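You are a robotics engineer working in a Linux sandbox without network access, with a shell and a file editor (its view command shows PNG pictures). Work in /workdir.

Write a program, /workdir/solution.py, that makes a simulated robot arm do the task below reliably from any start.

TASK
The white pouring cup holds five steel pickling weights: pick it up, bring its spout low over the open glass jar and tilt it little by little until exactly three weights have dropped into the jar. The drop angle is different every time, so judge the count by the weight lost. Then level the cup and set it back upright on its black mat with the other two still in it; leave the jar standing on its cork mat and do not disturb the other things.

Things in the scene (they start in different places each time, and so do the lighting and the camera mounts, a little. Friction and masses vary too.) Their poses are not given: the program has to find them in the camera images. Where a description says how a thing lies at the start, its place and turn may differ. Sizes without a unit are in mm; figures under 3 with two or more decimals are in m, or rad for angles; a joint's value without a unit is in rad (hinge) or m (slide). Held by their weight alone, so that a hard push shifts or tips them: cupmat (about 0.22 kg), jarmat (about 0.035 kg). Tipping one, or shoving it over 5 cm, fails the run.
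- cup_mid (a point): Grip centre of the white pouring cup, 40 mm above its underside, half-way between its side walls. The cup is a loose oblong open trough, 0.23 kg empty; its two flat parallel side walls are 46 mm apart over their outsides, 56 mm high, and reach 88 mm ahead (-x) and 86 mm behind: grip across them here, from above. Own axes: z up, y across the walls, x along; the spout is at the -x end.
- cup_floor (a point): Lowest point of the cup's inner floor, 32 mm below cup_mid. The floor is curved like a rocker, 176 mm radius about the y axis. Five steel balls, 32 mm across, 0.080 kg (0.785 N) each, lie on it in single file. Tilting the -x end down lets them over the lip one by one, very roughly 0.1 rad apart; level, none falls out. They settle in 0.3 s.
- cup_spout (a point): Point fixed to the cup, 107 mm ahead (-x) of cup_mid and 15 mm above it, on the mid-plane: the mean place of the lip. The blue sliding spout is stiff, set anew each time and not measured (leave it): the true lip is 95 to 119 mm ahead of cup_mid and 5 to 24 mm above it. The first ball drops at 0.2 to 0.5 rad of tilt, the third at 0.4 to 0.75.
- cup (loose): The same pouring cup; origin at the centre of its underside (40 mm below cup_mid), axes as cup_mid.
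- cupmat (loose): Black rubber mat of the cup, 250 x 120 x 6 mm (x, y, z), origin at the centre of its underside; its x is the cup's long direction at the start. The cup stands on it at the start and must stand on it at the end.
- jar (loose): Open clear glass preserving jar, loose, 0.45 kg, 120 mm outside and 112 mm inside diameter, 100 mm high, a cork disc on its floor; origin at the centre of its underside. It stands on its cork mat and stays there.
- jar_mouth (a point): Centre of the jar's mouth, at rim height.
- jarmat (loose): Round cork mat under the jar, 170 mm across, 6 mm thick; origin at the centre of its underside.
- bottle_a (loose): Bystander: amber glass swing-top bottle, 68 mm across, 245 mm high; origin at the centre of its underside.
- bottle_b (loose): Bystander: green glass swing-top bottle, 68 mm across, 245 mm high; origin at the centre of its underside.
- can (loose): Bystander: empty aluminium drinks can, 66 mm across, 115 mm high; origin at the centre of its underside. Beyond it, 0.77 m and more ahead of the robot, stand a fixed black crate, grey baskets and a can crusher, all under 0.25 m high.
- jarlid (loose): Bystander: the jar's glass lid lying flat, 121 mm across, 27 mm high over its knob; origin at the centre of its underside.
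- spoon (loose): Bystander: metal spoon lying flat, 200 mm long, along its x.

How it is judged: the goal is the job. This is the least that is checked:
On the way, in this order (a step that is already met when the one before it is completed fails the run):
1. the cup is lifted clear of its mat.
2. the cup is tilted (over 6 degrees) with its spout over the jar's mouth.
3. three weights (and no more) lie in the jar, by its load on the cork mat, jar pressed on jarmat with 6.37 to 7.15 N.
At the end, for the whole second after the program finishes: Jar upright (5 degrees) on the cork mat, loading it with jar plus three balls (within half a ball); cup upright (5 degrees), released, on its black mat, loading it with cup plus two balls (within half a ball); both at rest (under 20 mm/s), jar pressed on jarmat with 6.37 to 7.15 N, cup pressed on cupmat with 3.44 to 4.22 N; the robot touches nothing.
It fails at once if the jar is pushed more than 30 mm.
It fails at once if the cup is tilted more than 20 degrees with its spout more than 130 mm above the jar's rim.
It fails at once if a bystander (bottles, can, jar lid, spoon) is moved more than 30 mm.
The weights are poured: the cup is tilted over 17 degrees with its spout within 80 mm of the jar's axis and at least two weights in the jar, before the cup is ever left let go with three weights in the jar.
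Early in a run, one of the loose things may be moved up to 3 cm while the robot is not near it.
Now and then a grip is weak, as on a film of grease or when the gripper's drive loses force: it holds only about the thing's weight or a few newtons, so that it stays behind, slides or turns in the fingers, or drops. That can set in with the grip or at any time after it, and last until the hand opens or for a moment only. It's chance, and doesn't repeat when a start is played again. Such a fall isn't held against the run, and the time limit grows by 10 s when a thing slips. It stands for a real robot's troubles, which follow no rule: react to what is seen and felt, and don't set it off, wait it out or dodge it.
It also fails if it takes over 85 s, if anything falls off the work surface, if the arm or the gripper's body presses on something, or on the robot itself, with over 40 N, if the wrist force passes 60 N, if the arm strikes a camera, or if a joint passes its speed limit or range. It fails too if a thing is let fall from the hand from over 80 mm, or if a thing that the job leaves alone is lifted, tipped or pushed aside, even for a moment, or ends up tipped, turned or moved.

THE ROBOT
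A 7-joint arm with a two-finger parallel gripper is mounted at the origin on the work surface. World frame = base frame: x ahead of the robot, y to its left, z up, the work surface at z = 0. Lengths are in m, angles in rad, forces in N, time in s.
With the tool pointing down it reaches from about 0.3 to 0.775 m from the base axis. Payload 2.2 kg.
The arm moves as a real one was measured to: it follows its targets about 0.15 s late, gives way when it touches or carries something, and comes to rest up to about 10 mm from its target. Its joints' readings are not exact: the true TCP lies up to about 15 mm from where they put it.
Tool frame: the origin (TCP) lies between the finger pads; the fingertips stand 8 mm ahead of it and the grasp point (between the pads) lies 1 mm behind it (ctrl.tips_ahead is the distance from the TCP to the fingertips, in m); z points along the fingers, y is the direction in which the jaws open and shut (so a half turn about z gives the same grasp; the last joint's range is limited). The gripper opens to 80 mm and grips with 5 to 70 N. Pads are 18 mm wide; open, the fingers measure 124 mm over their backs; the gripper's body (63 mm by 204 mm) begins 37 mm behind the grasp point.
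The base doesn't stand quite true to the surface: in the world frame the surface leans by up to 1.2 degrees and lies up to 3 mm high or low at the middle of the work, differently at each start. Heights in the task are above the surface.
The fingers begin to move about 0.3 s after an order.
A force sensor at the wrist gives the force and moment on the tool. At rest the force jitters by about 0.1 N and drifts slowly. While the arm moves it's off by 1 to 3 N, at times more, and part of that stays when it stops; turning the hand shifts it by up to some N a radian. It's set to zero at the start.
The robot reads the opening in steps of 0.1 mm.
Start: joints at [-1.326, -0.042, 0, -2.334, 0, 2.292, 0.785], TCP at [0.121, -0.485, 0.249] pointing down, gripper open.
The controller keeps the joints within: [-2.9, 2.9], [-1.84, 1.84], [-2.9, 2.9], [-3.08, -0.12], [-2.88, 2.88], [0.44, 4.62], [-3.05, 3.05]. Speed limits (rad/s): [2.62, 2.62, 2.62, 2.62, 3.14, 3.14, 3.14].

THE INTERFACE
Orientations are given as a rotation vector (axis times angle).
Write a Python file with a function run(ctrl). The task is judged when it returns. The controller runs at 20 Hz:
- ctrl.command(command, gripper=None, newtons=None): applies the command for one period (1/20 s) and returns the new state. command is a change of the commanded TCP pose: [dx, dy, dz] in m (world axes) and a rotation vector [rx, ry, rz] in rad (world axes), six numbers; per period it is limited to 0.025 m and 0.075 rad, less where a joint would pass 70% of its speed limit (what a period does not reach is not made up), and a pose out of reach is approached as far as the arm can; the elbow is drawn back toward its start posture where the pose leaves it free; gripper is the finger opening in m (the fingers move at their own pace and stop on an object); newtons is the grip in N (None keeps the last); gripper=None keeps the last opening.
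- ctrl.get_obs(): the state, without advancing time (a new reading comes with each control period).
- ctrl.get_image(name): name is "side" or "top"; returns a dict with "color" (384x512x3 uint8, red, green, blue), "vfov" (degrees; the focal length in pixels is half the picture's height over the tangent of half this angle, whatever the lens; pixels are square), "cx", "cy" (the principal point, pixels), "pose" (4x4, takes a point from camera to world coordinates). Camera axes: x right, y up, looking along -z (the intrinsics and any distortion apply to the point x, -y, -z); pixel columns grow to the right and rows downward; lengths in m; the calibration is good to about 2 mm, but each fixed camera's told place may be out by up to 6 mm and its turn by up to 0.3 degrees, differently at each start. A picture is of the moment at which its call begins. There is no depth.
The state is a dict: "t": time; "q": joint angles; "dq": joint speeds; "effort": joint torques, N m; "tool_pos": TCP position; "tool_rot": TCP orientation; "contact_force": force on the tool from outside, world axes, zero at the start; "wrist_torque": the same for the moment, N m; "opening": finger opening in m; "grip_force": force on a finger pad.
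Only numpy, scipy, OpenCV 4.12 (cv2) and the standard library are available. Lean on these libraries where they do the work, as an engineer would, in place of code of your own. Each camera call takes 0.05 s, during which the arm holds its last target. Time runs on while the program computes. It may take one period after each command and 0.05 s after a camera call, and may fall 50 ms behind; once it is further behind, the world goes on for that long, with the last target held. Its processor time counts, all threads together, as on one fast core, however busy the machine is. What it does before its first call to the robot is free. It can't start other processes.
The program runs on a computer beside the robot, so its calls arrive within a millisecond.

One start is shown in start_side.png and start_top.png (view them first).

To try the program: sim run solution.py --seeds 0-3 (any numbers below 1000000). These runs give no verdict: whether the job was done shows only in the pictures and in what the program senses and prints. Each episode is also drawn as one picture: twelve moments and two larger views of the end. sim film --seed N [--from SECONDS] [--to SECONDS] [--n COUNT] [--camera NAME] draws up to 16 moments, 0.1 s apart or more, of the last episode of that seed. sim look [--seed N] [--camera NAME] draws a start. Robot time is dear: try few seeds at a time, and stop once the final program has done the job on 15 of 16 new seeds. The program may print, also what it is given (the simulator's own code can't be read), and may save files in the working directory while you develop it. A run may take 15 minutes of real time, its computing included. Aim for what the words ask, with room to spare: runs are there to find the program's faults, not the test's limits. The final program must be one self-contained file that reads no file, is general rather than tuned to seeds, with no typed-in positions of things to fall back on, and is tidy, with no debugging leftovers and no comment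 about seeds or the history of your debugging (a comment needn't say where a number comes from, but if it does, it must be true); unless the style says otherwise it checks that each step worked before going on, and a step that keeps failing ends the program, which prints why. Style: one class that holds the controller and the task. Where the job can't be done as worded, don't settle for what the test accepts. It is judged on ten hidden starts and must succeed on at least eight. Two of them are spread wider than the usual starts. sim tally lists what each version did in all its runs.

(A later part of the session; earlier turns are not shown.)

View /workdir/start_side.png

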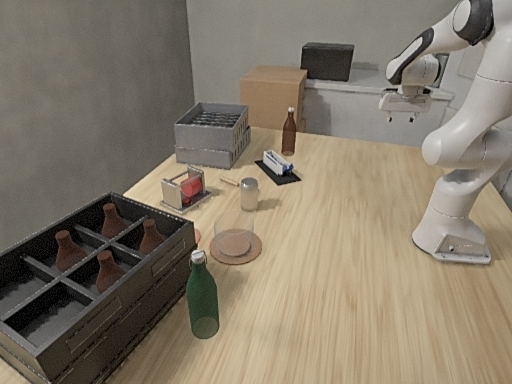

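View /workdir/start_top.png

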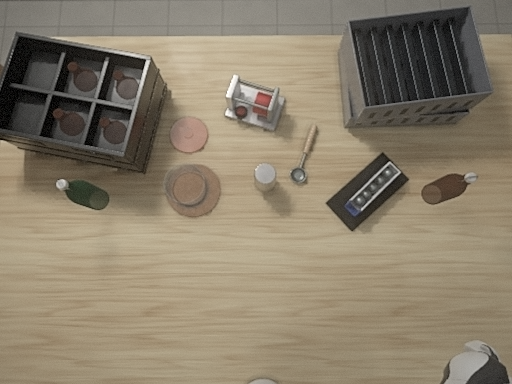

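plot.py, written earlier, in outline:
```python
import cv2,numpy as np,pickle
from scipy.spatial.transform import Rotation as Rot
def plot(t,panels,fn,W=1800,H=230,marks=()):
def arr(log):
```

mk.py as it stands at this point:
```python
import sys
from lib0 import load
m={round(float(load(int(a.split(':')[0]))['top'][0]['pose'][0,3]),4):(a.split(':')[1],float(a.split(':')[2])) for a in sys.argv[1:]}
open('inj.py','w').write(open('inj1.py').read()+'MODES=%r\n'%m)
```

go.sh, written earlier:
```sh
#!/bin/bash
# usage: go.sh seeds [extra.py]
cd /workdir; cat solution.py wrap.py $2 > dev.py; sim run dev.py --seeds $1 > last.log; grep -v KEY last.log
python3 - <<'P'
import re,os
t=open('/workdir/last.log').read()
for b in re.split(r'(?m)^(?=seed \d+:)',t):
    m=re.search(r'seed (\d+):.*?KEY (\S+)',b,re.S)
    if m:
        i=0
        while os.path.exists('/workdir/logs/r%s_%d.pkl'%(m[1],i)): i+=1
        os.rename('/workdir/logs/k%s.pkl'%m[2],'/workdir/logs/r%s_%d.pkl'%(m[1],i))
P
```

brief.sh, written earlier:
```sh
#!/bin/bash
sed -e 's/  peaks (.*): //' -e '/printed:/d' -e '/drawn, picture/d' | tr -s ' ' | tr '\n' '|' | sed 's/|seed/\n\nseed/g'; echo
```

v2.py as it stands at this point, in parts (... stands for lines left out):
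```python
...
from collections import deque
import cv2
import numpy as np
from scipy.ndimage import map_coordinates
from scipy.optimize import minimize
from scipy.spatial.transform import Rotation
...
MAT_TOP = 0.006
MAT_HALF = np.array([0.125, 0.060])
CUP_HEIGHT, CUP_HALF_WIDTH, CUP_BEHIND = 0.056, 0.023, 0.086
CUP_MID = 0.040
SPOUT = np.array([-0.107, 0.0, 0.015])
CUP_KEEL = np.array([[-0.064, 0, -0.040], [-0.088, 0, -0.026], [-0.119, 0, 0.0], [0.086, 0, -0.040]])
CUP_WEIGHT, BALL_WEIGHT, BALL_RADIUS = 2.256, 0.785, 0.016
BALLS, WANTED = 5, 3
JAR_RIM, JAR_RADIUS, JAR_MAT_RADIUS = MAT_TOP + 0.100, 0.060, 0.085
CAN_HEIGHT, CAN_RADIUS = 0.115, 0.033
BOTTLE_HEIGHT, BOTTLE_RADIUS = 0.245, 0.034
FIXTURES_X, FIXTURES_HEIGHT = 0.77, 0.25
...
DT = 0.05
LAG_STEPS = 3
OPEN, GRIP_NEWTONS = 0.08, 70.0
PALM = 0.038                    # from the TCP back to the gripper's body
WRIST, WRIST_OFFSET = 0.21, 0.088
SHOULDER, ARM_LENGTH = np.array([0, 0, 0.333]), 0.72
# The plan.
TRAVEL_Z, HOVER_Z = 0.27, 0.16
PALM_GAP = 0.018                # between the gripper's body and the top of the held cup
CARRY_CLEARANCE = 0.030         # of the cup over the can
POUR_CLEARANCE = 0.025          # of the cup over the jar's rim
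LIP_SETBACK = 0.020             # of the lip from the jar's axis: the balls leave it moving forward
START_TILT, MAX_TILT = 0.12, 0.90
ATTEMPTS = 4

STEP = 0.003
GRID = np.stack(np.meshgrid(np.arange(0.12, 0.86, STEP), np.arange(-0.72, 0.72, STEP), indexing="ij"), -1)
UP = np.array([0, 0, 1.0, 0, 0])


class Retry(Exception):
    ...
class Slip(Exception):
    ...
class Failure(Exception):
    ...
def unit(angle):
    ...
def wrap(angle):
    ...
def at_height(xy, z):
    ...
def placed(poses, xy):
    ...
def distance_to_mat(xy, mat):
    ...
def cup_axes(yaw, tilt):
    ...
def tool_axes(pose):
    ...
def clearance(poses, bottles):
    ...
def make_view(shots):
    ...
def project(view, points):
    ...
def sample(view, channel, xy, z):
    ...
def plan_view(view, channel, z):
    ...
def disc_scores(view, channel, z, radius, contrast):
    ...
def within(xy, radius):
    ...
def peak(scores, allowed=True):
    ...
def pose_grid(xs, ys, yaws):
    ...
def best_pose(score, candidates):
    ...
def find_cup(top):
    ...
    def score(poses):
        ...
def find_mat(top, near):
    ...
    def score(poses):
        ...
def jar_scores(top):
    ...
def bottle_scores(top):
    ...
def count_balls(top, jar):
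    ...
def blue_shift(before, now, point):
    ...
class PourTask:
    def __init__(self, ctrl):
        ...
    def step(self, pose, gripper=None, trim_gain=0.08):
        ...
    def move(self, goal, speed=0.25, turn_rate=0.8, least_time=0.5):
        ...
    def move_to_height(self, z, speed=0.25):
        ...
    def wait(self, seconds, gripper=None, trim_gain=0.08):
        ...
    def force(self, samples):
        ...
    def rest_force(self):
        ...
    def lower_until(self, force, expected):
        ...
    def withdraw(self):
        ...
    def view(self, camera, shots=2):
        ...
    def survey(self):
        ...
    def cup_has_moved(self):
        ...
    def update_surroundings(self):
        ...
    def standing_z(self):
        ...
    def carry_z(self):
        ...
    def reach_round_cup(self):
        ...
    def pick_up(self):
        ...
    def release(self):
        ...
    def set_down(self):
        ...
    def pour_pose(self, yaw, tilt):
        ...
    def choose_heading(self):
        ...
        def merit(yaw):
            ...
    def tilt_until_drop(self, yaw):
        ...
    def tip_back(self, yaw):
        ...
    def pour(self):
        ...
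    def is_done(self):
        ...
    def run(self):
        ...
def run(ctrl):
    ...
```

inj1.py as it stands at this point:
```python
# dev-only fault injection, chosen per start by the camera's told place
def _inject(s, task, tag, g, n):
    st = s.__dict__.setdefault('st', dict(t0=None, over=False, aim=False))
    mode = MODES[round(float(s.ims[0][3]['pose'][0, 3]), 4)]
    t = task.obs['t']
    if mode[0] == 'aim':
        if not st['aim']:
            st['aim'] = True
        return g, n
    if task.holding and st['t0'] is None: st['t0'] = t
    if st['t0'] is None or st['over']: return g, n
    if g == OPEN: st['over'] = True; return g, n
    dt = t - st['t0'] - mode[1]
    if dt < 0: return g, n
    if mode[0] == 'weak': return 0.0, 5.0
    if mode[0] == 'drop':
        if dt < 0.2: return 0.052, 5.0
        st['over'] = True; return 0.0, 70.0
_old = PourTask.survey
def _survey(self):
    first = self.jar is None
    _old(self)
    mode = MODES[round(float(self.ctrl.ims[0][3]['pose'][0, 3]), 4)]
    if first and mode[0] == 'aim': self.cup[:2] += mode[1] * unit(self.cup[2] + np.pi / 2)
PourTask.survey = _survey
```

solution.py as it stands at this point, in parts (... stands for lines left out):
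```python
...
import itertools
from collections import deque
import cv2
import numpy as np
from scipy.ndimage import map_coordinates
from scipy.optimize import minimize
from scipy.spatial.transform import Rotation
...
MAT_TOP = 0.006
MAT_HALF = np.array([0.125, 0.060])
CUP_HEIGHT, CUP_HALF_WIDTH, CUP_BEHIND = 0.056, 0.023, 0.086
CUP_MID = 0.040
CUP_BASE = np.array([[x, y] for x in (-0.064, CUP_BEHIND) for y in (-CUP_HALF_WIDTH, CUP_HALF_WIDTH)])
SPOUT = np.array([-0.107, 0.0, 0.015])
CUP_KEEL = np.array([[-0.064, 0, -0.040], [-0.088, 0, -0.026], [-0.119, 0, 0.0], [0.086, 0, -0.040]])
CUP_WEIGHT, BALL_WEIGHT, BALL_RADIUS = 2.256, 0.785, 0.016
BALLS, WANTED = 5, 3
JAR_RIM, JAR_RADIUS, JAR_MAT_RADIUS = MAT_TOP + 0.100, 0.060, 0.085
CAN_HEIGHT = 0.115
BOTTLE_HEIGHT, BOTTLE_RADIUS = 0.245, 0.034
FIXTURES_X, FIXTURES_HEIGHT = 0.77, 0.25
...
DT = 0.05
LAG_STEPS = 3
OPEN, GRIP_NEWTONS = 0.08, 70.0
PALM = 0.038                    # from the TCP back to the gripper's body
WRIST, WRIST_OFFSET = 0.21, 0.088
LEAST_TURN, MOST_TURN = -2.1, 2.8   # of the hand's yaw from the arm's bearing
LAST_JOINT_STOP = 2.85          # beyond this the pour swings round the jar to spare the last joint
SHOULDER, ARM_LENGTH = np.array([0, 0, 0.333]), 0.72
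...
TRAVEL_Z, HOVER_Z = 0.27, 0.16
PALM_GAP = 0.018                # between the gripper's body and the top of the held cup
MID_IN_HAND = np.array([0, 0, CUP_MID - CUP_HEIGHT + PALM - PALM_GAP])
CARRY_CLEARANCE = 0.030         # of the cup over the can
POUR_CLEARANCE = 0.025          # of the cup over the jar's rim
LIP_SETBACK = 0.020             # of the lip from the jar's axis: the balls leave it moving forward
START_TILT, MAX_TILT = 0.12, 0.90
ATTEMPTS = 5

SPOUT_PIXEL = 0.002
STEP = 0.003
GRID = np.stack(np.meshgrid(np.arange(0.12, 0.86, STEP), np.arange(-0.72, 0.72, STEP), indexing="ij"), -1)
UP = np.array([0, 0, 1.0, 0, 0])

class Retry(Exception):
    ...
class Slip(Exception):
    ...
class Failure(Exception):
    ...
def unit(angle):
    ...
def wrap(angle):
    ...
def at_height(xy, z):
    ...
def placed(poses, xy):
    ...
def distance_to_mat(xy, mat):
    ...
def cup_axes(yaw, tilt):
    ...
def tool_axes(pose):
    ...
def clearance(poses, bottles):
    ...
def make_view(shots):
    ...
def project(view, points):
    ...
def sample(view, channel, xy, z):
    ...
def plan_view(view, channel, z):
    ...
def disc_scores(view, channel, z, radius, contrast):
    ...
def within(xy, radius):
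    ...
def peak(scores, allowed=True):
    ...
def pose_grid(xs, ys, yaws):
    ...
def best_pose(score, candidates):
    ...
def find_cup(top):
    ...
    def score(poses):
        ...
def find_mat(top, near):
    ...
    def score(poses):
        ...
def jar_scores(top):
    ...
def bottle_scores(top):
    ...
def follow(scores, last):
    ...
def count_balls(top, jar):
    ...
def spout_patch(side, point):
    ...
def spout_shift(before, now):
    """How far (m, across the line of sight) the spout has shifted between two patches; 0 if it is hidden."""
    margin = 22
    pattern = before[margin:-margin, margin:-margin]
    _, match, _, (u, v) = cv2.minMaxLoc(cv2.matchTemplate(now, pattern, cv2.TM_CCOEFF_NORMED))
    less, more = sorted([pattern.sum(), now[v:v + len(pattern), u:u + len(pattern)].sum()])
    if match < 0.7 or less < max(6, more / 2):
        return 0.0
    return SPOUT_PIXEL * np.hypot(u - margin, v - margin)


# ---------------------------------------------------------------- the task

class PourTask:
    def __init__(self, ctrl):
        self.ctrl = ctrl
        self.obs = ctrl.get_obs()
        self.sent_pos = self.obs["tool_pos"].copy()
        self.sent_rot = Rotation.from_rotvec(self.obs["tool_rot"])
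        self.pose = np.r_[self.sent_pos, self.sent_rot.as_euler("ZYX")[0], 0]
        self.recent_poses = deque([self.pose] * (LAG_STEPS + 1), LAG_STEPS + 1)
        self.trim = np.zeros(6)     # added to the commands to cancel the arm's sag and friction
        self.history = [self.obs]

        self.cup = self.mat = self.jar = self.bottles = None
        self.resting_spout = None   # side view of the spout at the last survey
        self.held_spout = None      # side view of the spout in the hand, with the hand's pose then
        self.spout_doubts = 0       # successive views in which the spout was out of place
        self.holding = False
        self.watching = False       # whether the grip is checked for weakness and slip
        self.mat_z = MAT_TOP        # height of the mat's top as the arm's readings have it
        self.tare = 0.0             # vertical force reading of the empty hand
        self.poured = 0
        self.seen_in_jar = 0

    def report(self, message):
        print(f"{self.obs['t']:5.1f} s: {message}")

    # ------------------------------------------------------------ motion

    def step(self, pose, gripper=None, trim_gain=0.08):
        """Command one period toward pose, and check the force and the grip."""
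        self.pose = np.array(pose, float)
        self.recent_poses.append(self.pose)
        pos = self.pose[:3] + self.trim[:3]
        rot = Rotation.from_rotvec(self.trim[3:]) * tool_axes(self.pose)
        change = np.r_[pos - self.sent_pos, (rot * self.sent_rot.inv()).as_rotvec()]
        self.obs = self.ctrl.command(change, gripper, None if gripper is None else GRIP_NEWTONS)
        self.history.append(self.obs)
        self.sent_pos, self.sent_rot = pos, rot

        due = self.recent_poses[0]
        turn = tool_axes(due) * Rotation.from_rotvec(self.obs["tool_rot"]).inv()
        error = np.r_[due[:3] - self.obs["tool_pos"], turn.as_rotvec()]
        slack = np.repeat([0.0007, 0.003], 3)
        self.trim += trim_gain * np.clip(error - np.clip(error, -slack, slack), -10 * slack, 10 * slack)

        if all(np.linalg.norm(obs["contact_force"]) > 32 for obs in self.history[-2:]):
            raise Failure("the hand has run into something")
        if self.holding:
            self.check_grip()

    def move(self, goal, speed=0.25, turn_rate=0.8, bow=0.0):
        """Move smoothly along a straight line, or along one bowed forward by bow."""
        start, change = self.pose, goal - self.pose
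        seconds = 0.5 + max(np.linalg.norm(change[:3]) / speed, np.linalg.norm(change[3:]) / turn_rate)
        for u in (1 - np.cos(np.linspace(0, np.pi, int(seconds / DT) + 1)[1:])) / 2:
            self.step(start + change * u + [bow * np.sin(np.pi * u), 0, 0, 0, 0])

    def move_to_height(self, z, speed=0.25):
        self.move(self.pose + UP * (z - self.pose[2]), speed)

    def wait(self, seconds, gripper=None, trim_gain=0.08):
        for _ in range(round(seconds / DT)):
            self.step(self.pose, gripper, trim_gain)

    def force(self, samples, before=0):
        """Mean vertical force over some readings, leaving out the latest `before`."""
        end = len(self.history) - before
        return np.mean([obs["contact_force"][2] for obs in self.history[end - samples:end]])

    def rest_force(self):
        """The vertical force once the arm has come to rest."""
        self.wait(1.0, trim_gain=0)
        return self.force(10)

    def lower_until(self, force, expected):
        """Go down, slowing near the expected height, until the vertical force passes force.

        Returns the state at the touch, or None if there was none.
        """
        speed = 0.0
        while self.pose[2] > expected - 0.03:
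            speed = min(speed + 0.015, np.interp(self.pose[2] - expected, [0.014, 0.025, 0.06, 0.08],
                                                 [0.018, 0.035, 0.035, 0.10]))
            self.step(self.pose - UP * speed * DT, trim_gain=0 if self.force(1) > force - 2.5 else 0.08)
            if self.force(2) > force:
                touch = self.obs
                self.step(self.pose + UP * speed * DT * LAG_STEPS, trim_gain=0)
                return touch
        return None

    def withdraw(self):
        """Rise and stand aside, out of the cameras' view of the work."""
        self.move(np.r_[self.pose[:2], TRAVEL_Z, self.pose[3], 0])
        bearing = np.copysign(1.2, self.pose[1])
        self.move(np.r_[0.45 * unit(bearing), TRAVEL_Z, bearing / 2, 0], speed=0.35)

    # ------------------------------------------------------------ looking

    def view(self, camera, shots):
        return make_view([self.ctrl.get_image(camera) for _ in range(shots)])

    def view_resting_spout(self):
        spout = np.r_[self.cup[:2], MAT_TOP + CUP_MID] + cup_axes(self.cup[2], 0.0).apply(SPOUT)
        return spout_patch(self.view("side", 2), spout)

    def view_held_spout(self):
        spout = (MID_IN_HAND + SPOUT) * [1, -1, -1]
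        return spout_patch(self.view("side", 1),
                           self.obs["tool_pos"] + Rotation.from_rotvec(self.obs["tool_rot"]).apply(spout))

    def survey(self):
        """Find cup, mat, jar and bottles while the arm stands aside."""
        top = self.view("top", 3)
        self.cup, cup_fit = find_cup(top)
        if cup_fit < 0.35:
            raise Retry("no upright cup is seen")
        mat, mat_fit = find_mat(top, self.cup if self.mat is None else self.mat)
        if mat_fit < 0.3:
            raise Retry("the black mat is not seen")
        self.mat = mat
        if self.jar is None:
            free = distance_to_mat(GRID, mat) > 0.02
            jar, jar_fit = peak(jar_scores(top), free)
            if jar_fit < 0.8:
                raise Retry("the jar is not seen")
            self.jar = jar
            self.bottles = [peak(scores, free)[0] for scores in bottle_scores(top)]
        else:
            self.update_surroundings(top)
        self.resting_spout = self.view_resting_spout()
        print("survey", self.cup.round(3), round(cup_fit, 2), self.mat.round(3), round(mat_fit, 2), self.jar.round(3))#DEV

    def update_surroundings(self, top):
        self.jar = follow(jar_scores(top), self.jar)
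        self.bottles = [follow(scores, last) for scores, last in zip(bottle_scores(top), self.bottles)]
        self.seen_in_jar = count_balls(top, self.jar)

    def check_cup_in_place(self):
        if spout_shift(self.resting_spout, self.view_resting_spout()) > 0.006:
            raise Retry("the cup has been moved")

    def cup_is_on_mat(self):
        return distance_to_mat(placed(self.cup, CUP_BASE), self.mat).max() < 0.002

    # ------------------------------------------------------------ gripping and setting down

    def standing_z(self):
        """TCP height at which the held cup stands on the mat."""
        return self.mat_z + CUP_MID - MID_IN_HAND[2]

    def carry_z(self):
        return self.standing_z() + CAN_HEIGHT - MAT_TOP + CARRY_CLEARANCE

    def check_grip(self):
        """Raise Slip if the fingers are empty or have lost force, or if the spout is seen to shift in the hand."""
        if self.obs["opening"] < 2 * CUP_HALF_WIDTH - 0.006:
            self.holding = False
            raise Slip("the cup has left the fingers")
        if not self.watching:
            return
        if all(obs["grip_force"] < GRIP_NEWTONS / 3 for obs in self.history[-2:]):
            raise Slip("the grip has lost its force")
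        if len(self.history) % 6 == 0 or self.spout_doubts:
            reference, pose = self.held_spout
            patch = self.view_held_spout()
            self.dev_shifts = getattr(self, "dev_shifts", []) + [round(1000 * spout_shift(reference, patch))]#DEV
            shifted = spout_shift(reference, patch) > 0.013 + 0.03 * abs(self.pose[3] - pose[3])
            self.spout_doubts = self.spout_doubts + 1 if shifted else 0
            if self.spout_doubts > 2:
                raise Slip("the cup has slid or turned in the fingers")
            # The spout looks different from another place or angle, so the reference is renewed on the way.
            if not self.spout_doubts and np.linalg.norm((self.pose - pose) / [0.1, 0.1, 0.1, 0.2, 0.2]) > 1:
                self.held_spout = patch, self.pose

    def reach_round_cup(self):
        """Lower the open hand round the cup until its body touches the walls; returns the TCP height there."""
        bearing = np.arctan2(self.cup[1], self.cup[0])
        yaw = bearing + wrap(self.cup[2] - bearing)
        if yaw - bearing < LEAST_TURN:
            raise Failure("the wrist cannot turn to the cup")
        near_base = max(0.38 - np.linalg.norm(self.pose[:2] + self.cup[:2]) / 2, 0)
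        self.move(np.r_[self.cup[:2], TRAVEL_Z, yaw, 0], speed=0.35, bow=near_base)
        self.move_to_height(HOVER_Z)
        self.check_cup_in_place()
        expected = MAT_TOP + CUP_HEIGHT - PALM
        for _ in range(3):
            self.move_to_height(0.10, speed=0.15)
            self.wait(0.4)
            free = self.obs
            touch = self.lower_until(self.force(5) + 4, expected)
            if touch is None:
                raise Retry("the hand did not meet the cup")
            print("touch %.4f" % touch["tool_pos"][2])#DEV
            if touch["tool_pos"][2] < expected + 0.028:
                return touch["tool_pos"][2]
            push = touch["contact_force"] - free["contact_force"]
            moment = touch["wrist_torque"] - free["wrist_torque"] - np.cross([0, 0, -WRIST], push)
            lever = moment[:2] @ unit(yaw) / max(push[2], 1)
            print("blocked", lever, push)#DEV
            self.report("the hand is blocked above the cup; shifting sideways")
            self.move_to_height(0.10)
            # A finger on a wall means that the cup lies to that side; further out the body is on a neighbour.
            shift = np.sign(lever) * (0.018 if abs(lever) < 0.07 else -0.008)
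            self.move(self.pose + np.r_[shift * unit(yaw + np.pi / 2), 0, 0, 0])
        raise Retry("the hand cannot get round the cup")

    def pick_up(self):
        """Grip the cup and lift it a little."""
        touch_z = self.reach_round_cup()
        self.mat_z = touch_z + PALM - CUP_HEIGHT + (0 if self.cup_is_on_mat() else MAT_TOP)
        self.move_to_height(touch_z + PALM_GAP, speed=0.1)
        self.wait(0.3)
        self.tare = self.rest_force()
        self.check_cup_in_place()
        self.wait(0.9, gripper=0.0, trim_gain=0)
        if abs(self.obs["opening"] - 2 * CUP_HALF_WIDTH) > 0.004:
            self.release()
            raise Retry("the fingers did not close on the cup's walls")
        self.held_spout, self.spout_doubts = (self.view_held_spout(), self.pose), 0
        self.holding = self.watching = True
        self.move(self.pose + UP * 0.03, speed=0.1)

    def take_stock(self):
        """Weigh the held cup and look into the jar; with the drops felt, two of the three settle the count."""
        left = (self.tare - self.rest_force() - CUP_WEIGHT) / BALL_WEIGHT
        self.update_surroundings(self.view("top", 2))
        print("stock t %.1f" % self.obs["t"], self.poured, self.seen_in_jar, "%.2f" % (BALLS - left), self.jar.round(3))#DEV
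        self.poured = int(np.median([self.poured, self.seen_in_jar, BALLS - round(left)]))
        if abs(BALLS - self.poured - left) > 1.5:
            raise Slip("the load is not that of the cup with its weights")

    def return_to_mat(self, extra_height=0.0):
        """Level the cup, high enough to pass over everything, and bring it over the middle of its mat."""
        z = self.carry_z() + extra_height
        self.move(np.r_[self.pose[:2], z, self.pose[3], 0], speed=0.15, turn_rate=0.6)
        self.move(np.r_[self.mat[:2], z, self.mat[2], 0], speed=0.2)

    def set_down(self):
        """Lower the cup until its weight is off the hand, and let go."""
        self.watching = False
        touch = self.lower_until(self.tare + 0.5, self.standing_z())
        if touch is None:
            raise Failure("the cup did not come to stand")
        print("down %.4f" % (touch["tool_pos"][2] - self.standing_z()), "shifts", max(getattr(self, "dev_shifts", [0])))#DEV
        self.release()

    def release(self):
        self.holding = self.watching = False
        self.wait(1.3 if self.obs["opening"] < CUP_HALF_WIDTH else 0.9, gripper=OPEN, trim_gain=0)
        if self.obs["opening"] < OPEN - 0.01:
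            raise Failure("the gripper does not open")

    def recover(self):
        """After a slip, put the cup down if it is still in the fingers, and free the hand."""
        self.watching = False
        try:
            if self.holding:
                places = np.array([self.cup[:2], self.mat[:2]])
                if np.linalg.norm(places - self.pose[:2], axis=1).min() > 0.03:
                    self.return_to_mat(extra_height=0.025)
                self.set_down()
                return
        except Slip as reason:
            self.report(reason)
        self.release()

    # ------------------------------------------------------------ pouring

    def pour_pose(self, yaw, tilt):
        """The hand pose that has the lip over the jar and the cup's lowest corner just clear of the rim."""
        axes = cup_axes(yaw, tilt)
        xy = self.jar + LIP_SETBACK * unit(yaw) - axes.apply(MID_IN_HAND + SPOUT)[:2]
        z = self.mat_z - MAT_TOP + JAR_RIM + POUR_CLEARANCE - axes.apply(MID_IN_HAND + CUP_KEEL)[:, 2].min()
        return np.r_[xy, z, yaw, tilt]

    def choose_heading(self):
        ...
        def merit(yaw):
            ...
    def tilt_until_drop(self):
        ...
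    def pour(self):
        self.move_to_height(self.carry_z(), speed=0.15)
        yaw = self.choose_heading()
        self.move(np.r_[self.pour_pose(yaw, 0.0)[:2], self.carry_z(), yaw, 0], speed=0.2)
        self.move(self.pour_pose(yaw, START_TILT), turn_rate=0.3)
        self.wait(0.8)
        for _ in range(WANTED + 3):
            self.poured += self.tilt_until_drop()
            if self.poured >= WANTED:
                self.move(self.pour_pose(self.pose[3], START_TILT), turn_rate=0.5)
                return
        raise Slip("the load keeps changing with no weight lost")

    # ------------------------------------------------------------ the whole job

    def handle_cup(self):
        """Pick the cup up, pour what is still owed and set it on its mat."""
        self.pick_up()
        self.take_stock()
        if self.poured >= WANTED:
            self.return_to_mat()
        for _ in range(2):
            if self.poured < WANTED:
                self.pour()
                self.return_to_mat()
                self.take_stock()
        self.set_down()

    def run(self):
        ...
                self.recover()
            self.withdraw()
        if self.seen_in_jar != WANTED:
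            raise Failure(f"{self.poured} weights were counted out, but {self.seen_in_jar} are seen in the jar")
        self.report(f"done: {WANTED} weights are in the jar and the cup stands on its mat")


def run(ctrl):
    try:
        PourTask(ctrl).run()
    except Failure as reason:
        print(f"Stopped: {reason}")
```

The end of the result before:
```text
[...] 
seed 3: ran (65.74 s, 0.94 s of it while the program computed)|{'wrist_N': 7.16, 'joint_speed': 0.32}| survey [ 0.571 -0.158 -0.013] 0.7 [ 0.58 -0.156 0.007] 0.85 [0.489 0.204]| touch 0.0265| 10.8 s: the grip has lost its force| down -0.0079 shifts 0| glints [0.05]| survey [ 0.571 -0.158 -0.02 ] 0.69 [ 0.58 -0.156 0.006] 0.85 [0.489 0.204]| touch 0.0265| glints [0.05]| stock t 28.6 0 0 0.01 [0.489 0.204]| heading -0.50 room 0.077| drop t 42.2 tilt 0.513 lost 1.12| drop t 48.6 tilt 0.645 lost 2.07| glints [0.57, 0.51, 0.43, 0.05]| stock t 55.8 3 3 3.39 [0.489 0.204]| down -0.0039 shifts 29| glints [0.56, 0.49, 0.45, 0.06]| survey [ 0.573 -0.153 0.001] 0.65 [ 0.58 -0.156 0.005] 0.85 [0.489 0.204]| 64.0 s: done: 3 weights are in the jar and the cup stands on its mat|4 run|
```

```bash
cd /workdir; cat > t13.py <<'E'
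from plot import *
import sys
np.set_printoptions(precision=2,suppress=True,linewidth=200)
for f,t0,t1 in (('2_0',10.3,13),('3_0',9.9,12.6),('1_0',13.2,15)):
    A=arr([l for l in pickle.load(open('logs/r%s.pkl'%f,'rb'))[0] if t0<l['t']<t1])
    print(f);print('t',A['t']);print('grip',A['grip_force'].round(0));print('open',A['opening']*1e3);print('Fz',A['contact_force'][:,2].round(1));print('z',(A['tool_pos'][:,2]*1e3).round(0))
E
python3 t13.py; tail -3 inj.py; grep -i -E "slip|weak|limit" last.log
```

```text
2_0
t [10.35 10.4  10.45 10.5  10.55 10.6  10.65 10.7  10.75 10.8  10.85 10.9  10.95 11.   11.05 11.1  11.15 11.25 11.3  11.35 11.4  11.45 11.5  11.55 11.6  11.65 11.7  11.75 11.8  11.85 11.9  11.95 12.
 12.05 12.1  12.15 12.2  12.25 12.3  12.35 12.4  12.45 12.5  12.55 12.6  12.65 12.7  12.75 12.8  12.85 12.9  12.95]
grip [ 0.  0.  0.  0.  0.  0.  0.  0.  0.  0.  2.  1. 70. 70. 70. 70. 39. 18. 17. 17. 17. 17. 17. 17. 17. 17. 17. 17. 17. 17. 17. 17. 17. 17.  0.  0.  0.  0.  0.  0.  0.  0.  0.  0.  0.  0.  0.  0.  0.
  0.  0.  0.]
open [80.55 80.55 80.55 80.55 80.55 78.28 74.37 69.63 64.79 59.84 54.9  49.85 45.63 45.63 45.63 45.63 45.73 45.94 45.94 45.94 45.94 45.94 45.94 45.94 45.94 45.94 45.94 45.94 45.94 45.94 45.94 45.94 45.94
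 45.94 48.1  52.12 56.75 61.59 66.54 71.58 76.43 78.8  79.52 79.82 79.93 80.03 80.03 80.03 80.03 80.03 80.03 80.03]
Fz [-0.1 -0.  -0.   0.1 -0.1  0.   0.  -0.1 -0.2  0.1  2.9  1.2 -3.7 -1.1 -1.2 -1.1 -0.3 -0.1  0.1 -0.6 -0.9 -0.7 -0.4 -0.1  0.1  0.5  0.8  1.2  1.1  1.   1.1  1.3  1.3  1.4 -0.2 -0.1  0.2 -0.1  0.1
  0.   0.2  0.  -0.1 -0.2 -0.2  0.   0.2  0.  -0.1 -0.1 -1.  -0.8]
z [46. 46. 46. 46. 46. 46. 46. 46. 46. 46. 46. 46. 46. 46. 46. 46. 46. 46. 46. 46. 46. 46. 46. 46. 46. 46. 46. 46. 46. 45. 45. 45. 45. 45. 45. 45. 45. 45. 45. 45. 45. 45. 45. 45. 45. 45. 45. 45. 45.
 46. 47. 49.]
3_0
t [ 9.91  9.96 10.01 10.06 10.11 10.16 10.21 10.26 10.31 10.36 10.41 10.46 10.51 10.56 10.61 10.66 10.76 10.81 10.86 10.91 10.96 11.01 11.06 11.11 11.16 11.21 11.26 11.31 11.36 11.41 11.46 11.51 11.56
 11.61 11.66 11.71 11.76 11.81 11.86 11.91 11.96 12.01 12.06 12.11 12.16 12.21 12.26 12.31 12.36 12.41 12.46 12.51 12.56]
grip [ 0.  0.  0.  0.  0.  0.  0.  0.  0.  0.  0. 70. 70. 70. 70. 29.  5.  5.  5.  5.  5.  5.  5.  5.  5.  5.  5.  5.  5.  5.  5.  5.  5.  5.  5.  5.  5.  5.  5.  5.  5.  5.  5.  0.  0.  0.  0.  0.  0.
  0.  0.  0.  0.]
open [80.55 80.55 80.55 80.55 78.28 74.37 69.63 64.79 59.84 54.8  49.85 45.63 45.63 45.63 45.63 45.84 46.04 46.04 46.04 46.04 46.04 46.04 46.04 46.04 46.04 46.04 46.04 46.04 46.04 46.04 46.04 46.04 46.04
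 46.04 46.04 46.04 46.04 46.04 46.04 46.04 46.04 46.04 46.04 48.2  52.22 56.86 61.7  66.74 71.69 76.53 78.8  79.62 79.82]
Fz [-0.1 -0.3 -0.3 -0.2 -0.5 -0.3 -0.3 -0.2 -0.3 -0.2 -0.3 -0.9 -0.4 -0.4 -0.5 -0.7 -0.4 -0.4 -0.9 -0.7 -0.5 -0.3  0.3  0.1 -0.1  0.2 -0.  -0.3  0.2 -0.1 -0.1 -0.1  0.1  0.   0.3  0.4  0.1 -0.6 -0.3
 -0.3 -0.3 -0.1  0.  -0.1 -0.4  0.1  0.  -0.1 -0.2 -0.3 -0.3 -0.3 -0.2]
z [40. 40. 40. 40. 40. 40. 40. 40. 40. 40. 40. 40. 40. 40. 40. 40. 40. 40. 40. 40. 40. 40. 40. 40. 40. 40. 39. 39. 39. 38. 38. 38. 38. 37. 37. 37. 36. 35. 35. 35. 35. 35. 35. 35. 35. 35. 35. 35. 35.
 35. 35. 35. 35.]
1_0
t [13.21 13.26 13.31 13.36 13.41 13.46 13.51 13.56 13.66 13.71 13.76 13.81 13.86 13.91 13.96 14.01 14.06 14.11 14.16 14.21 14.26 14.31 14.36 14.41 14.46 14.51 14.56 14.61 14.66 14.71 14.76 14.81 14.86
 14.91 14.96]
grip [ 0.  0.  1. 70. 70. 70. 70. 70.  5.  5.  5.  5.  5.  5.  5.  5.  5.  5.  5.  5.  5.  5.  5. 70. 70. 70. 70. 70. 70.  0.  0.  0.  0.  0.  0.]
open [59.84 54.8  49.85 45.63 45.63 45.63 45.63 45.63 46.04 46.04 46.04 46.04 46.04 46.04 46.04 46.04 46.04 46.04 46.04 46.04 46.04 46.04 46.04 45.63 45.63 45.63 45.63 45.63 45.63 47.79 51.81 56.44 61.28
 66.33 71.28]
Fz [ 0.2 -0.  -1.1  1.  -0.1 -0.2  0.1 -0.1 -0.5 -0.5 -0.6 -1.4 -1.6 -1.3 -1.2 -1.1 -1.  -0.4 -0.2 -0.1  0.5  0.7  0.9  1.3  1.3  1.4  1.4  1.5  1.3  0.2 -0.2 -0.5  0.3 -0.  -0. ]
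z [47. 47. 47. 47. 47. 47. 47. 47. 47. 47. 47. 47. 47. 47. 47. 47. 47. 47. 47. 47. 47. 47. 47. 47. 47. 47. 47. 47. 47. 47. 46. 45. 44. 44. 44.]
    if first and mode[0] == 'aim': self.cup[:2] += mode[1] * unit(self.cup[2] + np.pi / 2)
PourTask.survey = _survey
MODES={0.3881: ('aim', 0.026), 0.3897: ('weak', 0.0), 0.3762: ('drop', 4.5), 0.3702: ('weak', 12.0)}
  peaks (forces smoothed over 0.04 s; joint_speed as a share of its limit): {'wrist_N': 6.98, 'joint_speed': 0.35}
  peaks (forces smoothed over 0.04 s; joint_speed as a share of its limit): {'wrist_N': 7.18, 'joint_speed': 0.44}
  peaks (forces smoothed over 0.04 s; joint_speed as a share of its limit): {'wrist_N': 7.19, 'joint_speed': 0.36}
  peaks (forces smoothed over 0.04 s; joint_speed as a share of its limit): {'wrist_N': 7.16, 'joint_speed': 0.32}
```

```bash
cd /workdir; sim film --seed 3 --from 41.5 --to 42.3 --n 9 --camera side; cat > t14.py <<'E'
import pickle,sys
from solution import *
T=[]
for f in sys.argv[1:]:
    log,ims=pickle.load(open('logs/r%s.pkl'%f,'rb'))
    H=[i for i in ims if i[0]=='view_held_spout'];tl=[Rotation.from_rotvec(i[2]['tool_rot']).as_matrix()[2,0] for i in H];k=int(np.argmax(tl))
    k0=[i for i in range(len(H)) if tl[i]>.12][0]
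    for j in (k0,k):
        T.append(cv2.resize(H[j][3]['color'][45:,25:140,::-1],None,fx=4,fy=4,interpolation=cv2.INTER_CUBIC))
cv2.imwrite('/tmp/a.png',np.vstack([np.hstack(T[i:i+4]) for i in range(0,len(T),4)]))
E
python3 t14.py 0_0 1_0 2_0 3_0; ls -t pics | head -1
```

View /tmp/a.png

```text
picture: /workdir/pics/part_0_3.png
part_0_3.png
```

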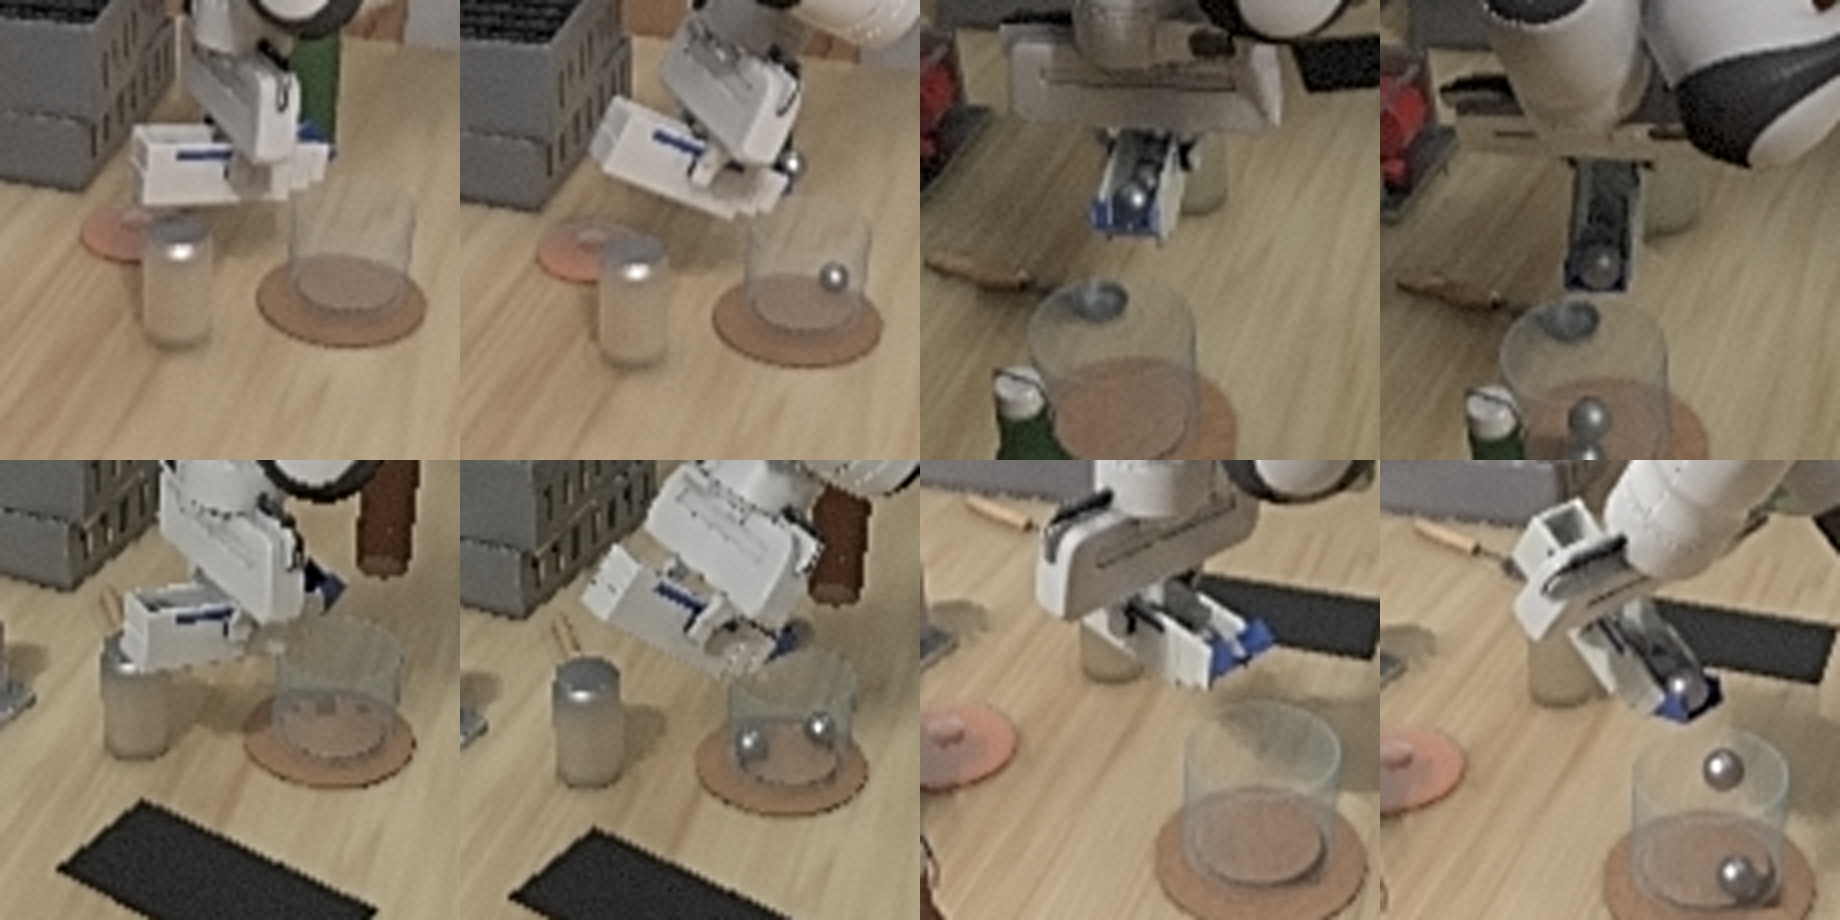

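```bash
cd /workdir; cp solution.py v3.py; python3 - <<'E'
s=open('solution.py').read()
def between(a,b,new):
    global s
    i=s.index(a);j=s.index(b,i);s=s[:i]+new+s[j:]
between('    def force(self','    def rest_force','''    def mean_reading(self, name, samples, before=0):
        """Mean of some readings, leaving out the latest `before`."""
        end = len(self.history) - before
        return np.mean([obs[name] for obs in self.history[end - samples:end]], 0)

    def force(self, samples, before=0):
        return self.mean_reading("contact_force", samples, before)[2]

''')
between('    def lower_until','    def withdraw','''    def lower_until(self, force, expected):
        """Go down, slowing near the expected height, until the vertical force passes force; False if it does not."""
        speed = 0.0
        while self.pose[2] > expected - 0.03:
            speed = min(speed + 0.015, np.interp(self.pose[2] - expected, [0.014, 0.025, 0.065, 0.085],
                                                 [0.018, 0.03, 0.03, 0.10]))
            self.step(self.pose - UP * speed * DT, trim_gain=0 if self.force(1) > force - 2.5 else 0.08)
            if self.force(2) > force:
                return True
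        return False

''')
between('    def reach_round_cup','    def take_stock','''    def feel_down(self, expected):
        """Lower the open hand until it rests on something; returns the TCP height and the push's offset along y."""
        free_force, free_torque = self.mean_reading("contact_force", 4), self.mean_reading("wrist_torque", 4)
        if not self.lower_until(free_force[2] + 4, expected):
            raise Retry("the hand did not meet the cup")
        self.wait(0.25, trim_gain=0)
        push = self.mean_reading("contact_force", 3) - free_force
        moment = self.mean_reading("wrist_torque", 3) - free_torque - np.cross([0, 0, -WRIST], push)
        print("touch %.4f" % self.obs["tool_pos"][2], push.round(1), round(moment[:2] @ unit(self.pose[3]) / max(push[2], 1), 3))#DEV
        return self.obs["tool_pos"][2], moment[:2] @ unit(self.pose[3]) / max(push[2], 1)

    def reach_round_cup(self):
        """Lower the open hand round the cup until its body touches the walls; returns the TCP height there."""
        bearing = np.arctan2(self.cup[1], self.cup[0])
        yaw = bearing + wrap(self.cup[2] - bearing)
        if yaw - bearing < LEAST_TURN:
            raise Failure("the wrist cannot turn to the cup")
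        near_base = max(0.38 - np.linalg.norm(self.pose[:2] + self.cup[:2]) / 2, 0)
        self.move(np.r_[self.cup[:2] + self.aim, TRAVEL_Z, yaw, 0], speed=0.35, bow=near_base)
        self.move_to_height(HOVER_Z)
        self.check_cup_in_place()
        expected = MAT_TOP + CUP_HEIGHT - PALM
        for _ in range(3):
            self.move_to_height(0.105, speed=0.15)
            self.wait(0.4)
            z, lever = self.feel_down(expected)
            self.check_cup_in_place()
            if z < expected + 0.028:
                self.aim = self.pose[:2] - self.cup[:2]
                self.mat_z = z + PALM - CUP_HEIGHT + (0 if self.cup_is_on_mat() else MAT_TOP)
                return z
            self.report("the hand is blocked above the cup; shifting sideways")
            self.move_to_height(0.105)
            # A finger on a wall means that the cup lies to that side; further out the body is on a neighbour.
            shift = np.sign(lever) * (0.016 if abs(lever) < 0.07 else -0.008)
            self.move(self.pose + np.r_[shift * unit(yaw + np.pi / 2), 0, 0, 0])
        raise Retry("the hand cannot get round the cup")

    def pick_up(self, touch_z):
        """Back off from the walls' top to the grip centre, grip the cup and lift it a little."""
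        self.move_to_height(touch_z + PALM_GAP, speed=0.1)
        self.wait(0.3)
        self.tare = self.rest_force()
        self.wait(0.9, gripper=0.0, trim_gain=0)
        if abs(self.obs["opening"] - 2 * CUP_HALF_WIDTH) > 0.004:
            self.release()
            raise Retry("the fingers did not close on the cup's walls")
        self.held_spout, self.spout_doubts = (self.view_held_spout(), self.pose), 0
        self.holding = self.watching = True
        self.move(self.pose + UP * 0.03, speed=0.1)

''')
s=s.replace('''            raise Slip("the load is not that of the cup with its weights")
''','''            raise Slip("the load is not that of the cup with its weights")
        self.confirmed = self.poured
''')
s=s.replace("np.r_[self.mat[:2], z, self.mat[2], 0]","np.r_[self.mat[:2] + self.aim, z, self.mat[2], 0]")
s=s.replace("xy = self.jar + LIP_SETBACK","xy = self.jar + self.aim + LIP_SETBACK")
between('        touch = self.lower_until(self.tare','    def release','''        if not self.lower_until(self.tare + 0.5, self.standing_z()):
            raise Failure("the cup did not come to stand")
        print("down %.4f" % (self.obs["tool_pos"][2] - self.standing_z()), "shifts", max(getattr(self, "dev_shifts", [0])))#DEV
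        self.step(self.pose + UP * 0.002, trim_gain=0)
        self.release()

''')
between('    def recover','    # ------------------------------------------------------------ pouring','''    def recover(self):
        """After a slip, stand the cup down and let go of it; a cup that has fallen has to be looked for."""
        self.watching = False
        try:
            if self.holding:
                places = np.array([self.cup[:2], self.mat[:2]]) + self.aim
                if np.linalg.norm(places - self.pose[:2], axis=1).min() > 0.03:
                    self.return_to_mat(extra_height=0.025)
                self.set_down()
                return
        except Slip as reason:
            self.report(reason)
        self.release()
        raise Retry("looking for the cup again")

''')
s=s.replace("self.move(self.pour_pose(yaw, START_TILT), turn_rate=0.3)","self.move(self.pour_pose(yaw, START_TILT + 0.08 * self.poured), turn_rate=0.3)")
between('    def handle_cup','def run(ctrl)','''    def deliver(self):
        """With the cup lifted: pour what is still owed and set the cup on its mat."""
        self.take_stock()
        if self.poured >= WANTED:
            self.return_to_mat()
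        for _ in range(2):
            if self.poured < WANTED:
                self.pour()
                self.return_to_mat()
                self.take_stock()
        self.set_down()

    def handle_cup(self):
        """Do the job on the cup as surveyed, gripping it anew after a slip."""
        touch_z = self.reach_round_cup()
        for _ in range(ATTEMPTS):
            try:
                self.pick_up(touch_z)
                self.deliver()
                return
            except Slip as reason:
                self.report(reason)
                self.recover()
            if self.poured >= WANTED:
                return
            touch_z, _ = self.feel_down(touch_z)
        raise Failure("the cup keeps slipping")

    def run(self):
        for attempt in range(ATTEMPTS + 1):
            try:
                self.survey()
                if max(self.confirmed, self.seen_in_jar) >= WANTED and self.cup_is_on_mat():
                    break
                if attempt == ATTEMPTS:
                    raise Failure("the job is still not done after several attempts")
                self.handle_cup()
                if self.poured >= WANTED and self.obs["t"] > TIME_LIMIT - 7:
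                    self.move(self.pose + UP * 0.06)
                    self.report("the cup is set down; there is no time for a last look")
                    return
            except Retry as reason:
                if attempt == ATTEMPTS:
                    raise Failure(reason) from None
                self.report(reason)
            self.withdraw()
        if self.seen_in_jar != WANTED:
            raise Failure(f"{self.poured} weights were counted out, but {self.seen_in_jar} are seen in the jar")
        self.report(f"done: {WANTED} weights are in the jar and the cup stands on its mat")


''')
s=s.replace("ATTEMPTS = 5","ATTEMPTS = 4\nTIME_LIMIT = 85.0")
s=s.replace('''        self.poured = 0
''','''        self.aim = np.zeros(2)      # from the top camera's places to the arm's, as found by touch
        self.poured = 0             # by the drops felt
        self.confirmed = 0          # as last settled by take_stock
''')
s=s.replace("< GRIP_NEWTONS / 3","< GRIP_NEWTONS / 2")
open('solution.py','w').write(s)
t=open('inj1.py').read()
t=t.replace("if g == OPEN: st['over'] = True; return g, n","""if g == OPEN:
        st['over'] = t - st['t0'] > mode[1]; st['t0'] = None; return g, n""")
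t=t.replace("if first and mode[0] == 'aim': self.cup[:2] += mode[1] * unit(self.cup[2] + np.pi / 2)","if first and mode[0] == 'aim': self.aim = mode[1] * unit(self.cup[2] + np.pi / 2)")
open('inj1.py','w').write(t)
E
python3 mk.py 20:aim:-0.028 21:weak:17 2:drop:4.7 3:drop:12; for s in 20-21 2-3; do ./go.sh $s inj.py | ./brief.sh; done
```

```text
seed 20: ran (58.19 s, 0.79 s of it while the program computed)|{'wrist_N': 15.58, 'joint_speed': 0.35}| survey [ 0.498 -0.272 0.165] 0.74 [ 0.5 -0.275 0.207] 0.61 [0.474 0.135]| touch 0.0786 [-5.1 2.3 11.3] 0.058| 6.3 s: the hand is blocked above the cup; shifting sideways| touch 0.0337 [-1.8 0.6 6.6] -0.008| glints [0.03]| stock t 16.6 0 0 0.27 [0.474 0.135]| heading -0.62 room 0.102| drop t 28.7 tilt 0.423 lost 1.01| drop t 34.1 tilt 0.504 lost 1.05| drop t 40.8 tilt 0.568 lost 0.92| glints [0.6, 0.56, 0.41, 0.06]| stock t 48.1 3 3 3.24 [0.474 0.135]| down -0.0045 shifts 13| glints [0.56, 0.55, 0.42, 0.03]| survey [ 0.497 -0.287 0.213] 0.62 [ 0.5 -0.275 0.208] 0.63 [0.474 0.135]| 56.3 s: done: 3 weights are in the jar and the cup stands on its mat

seed 21: ran (56.13 s, 0.68 s of it while the program computed)|{'wrist_N': 7.18, 'joint_speed': 0.38}| survey [ 0.633 0.219 -0.363] 0.82 [ 0.631 0.225 -0.462] 0.73 [ 0.48 -0.237]| touch 0.0313 [-1.2 -0.8 4. ] -0.005| glints [0.05]| stock t 13.8 0 0 0.09 [ 0.48 -0.237]| heading 0.44 room 0.052| drop t 27.9 tilt 0.507 28.9 s: the grip has lost its force| down 0.0203 shifts 6| touch 0.0311 [-1.4 -0.6 5.8] -0.022| glints [0.59, 0.56, 0.53, 0.52, 0.51, 0.1]| stock t 43.8 0 5 4.89 [ 0.48 -0.237]| down -0.0038 shifts 8| glints [0.62, 0.56, 0.54, 0.54, 0.51, 0.11]| survey [ 0.649 0.223 -0.508] 0.65 [ 0.631 0.225 -0.457] 0.74 [ 0.48 -0.237]| Stopped: 5 weights were counted out, but 5 are seen in the jar|2 run|
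seed 2: ran (19.06 s, 0.31 s of it while the program computed)|{'wrist_N': 7.08, 'joint_speed': 0.36}| survey [ 0.56 0.191 -0.335] 0.83 [ 0.556 0.191 -0.319] 0.93 [ 0.507 -0.06 ]| touch 0.0322 [-0.8 -0.5 3.4] 0.023| glints [0.04]| stock t 13.6 0 0 0.06 [ 0.507 -0.06 ]| heading 0.78 room 0.086| 16.3 s: the grip has lost its force| 16.9 s: the cup has left the fingers| Stopped: the gripper does not open

seed 3: ran (26.0 s, 0.35 s of it while the program computed)|{'wrist_N': 7.15, 'joint_speed': 0.25}| survey [ 0.571 -0.158 -0.013] 0.7 [ 0.58 -0.156 0.007] 0.85 [0.489 0.204]| touch 0.0266 [-1.2 0. 3.3] -0.003| glints [0.06]| stock t 13.2 0 0 -0.06 [0.489 0.204]| heading -0.50 room 0.077| 23.2 s: the grip has lost its force| 23.8 s: the cup has left the fingers| Stopped: the gripper does not open|2 run|
```

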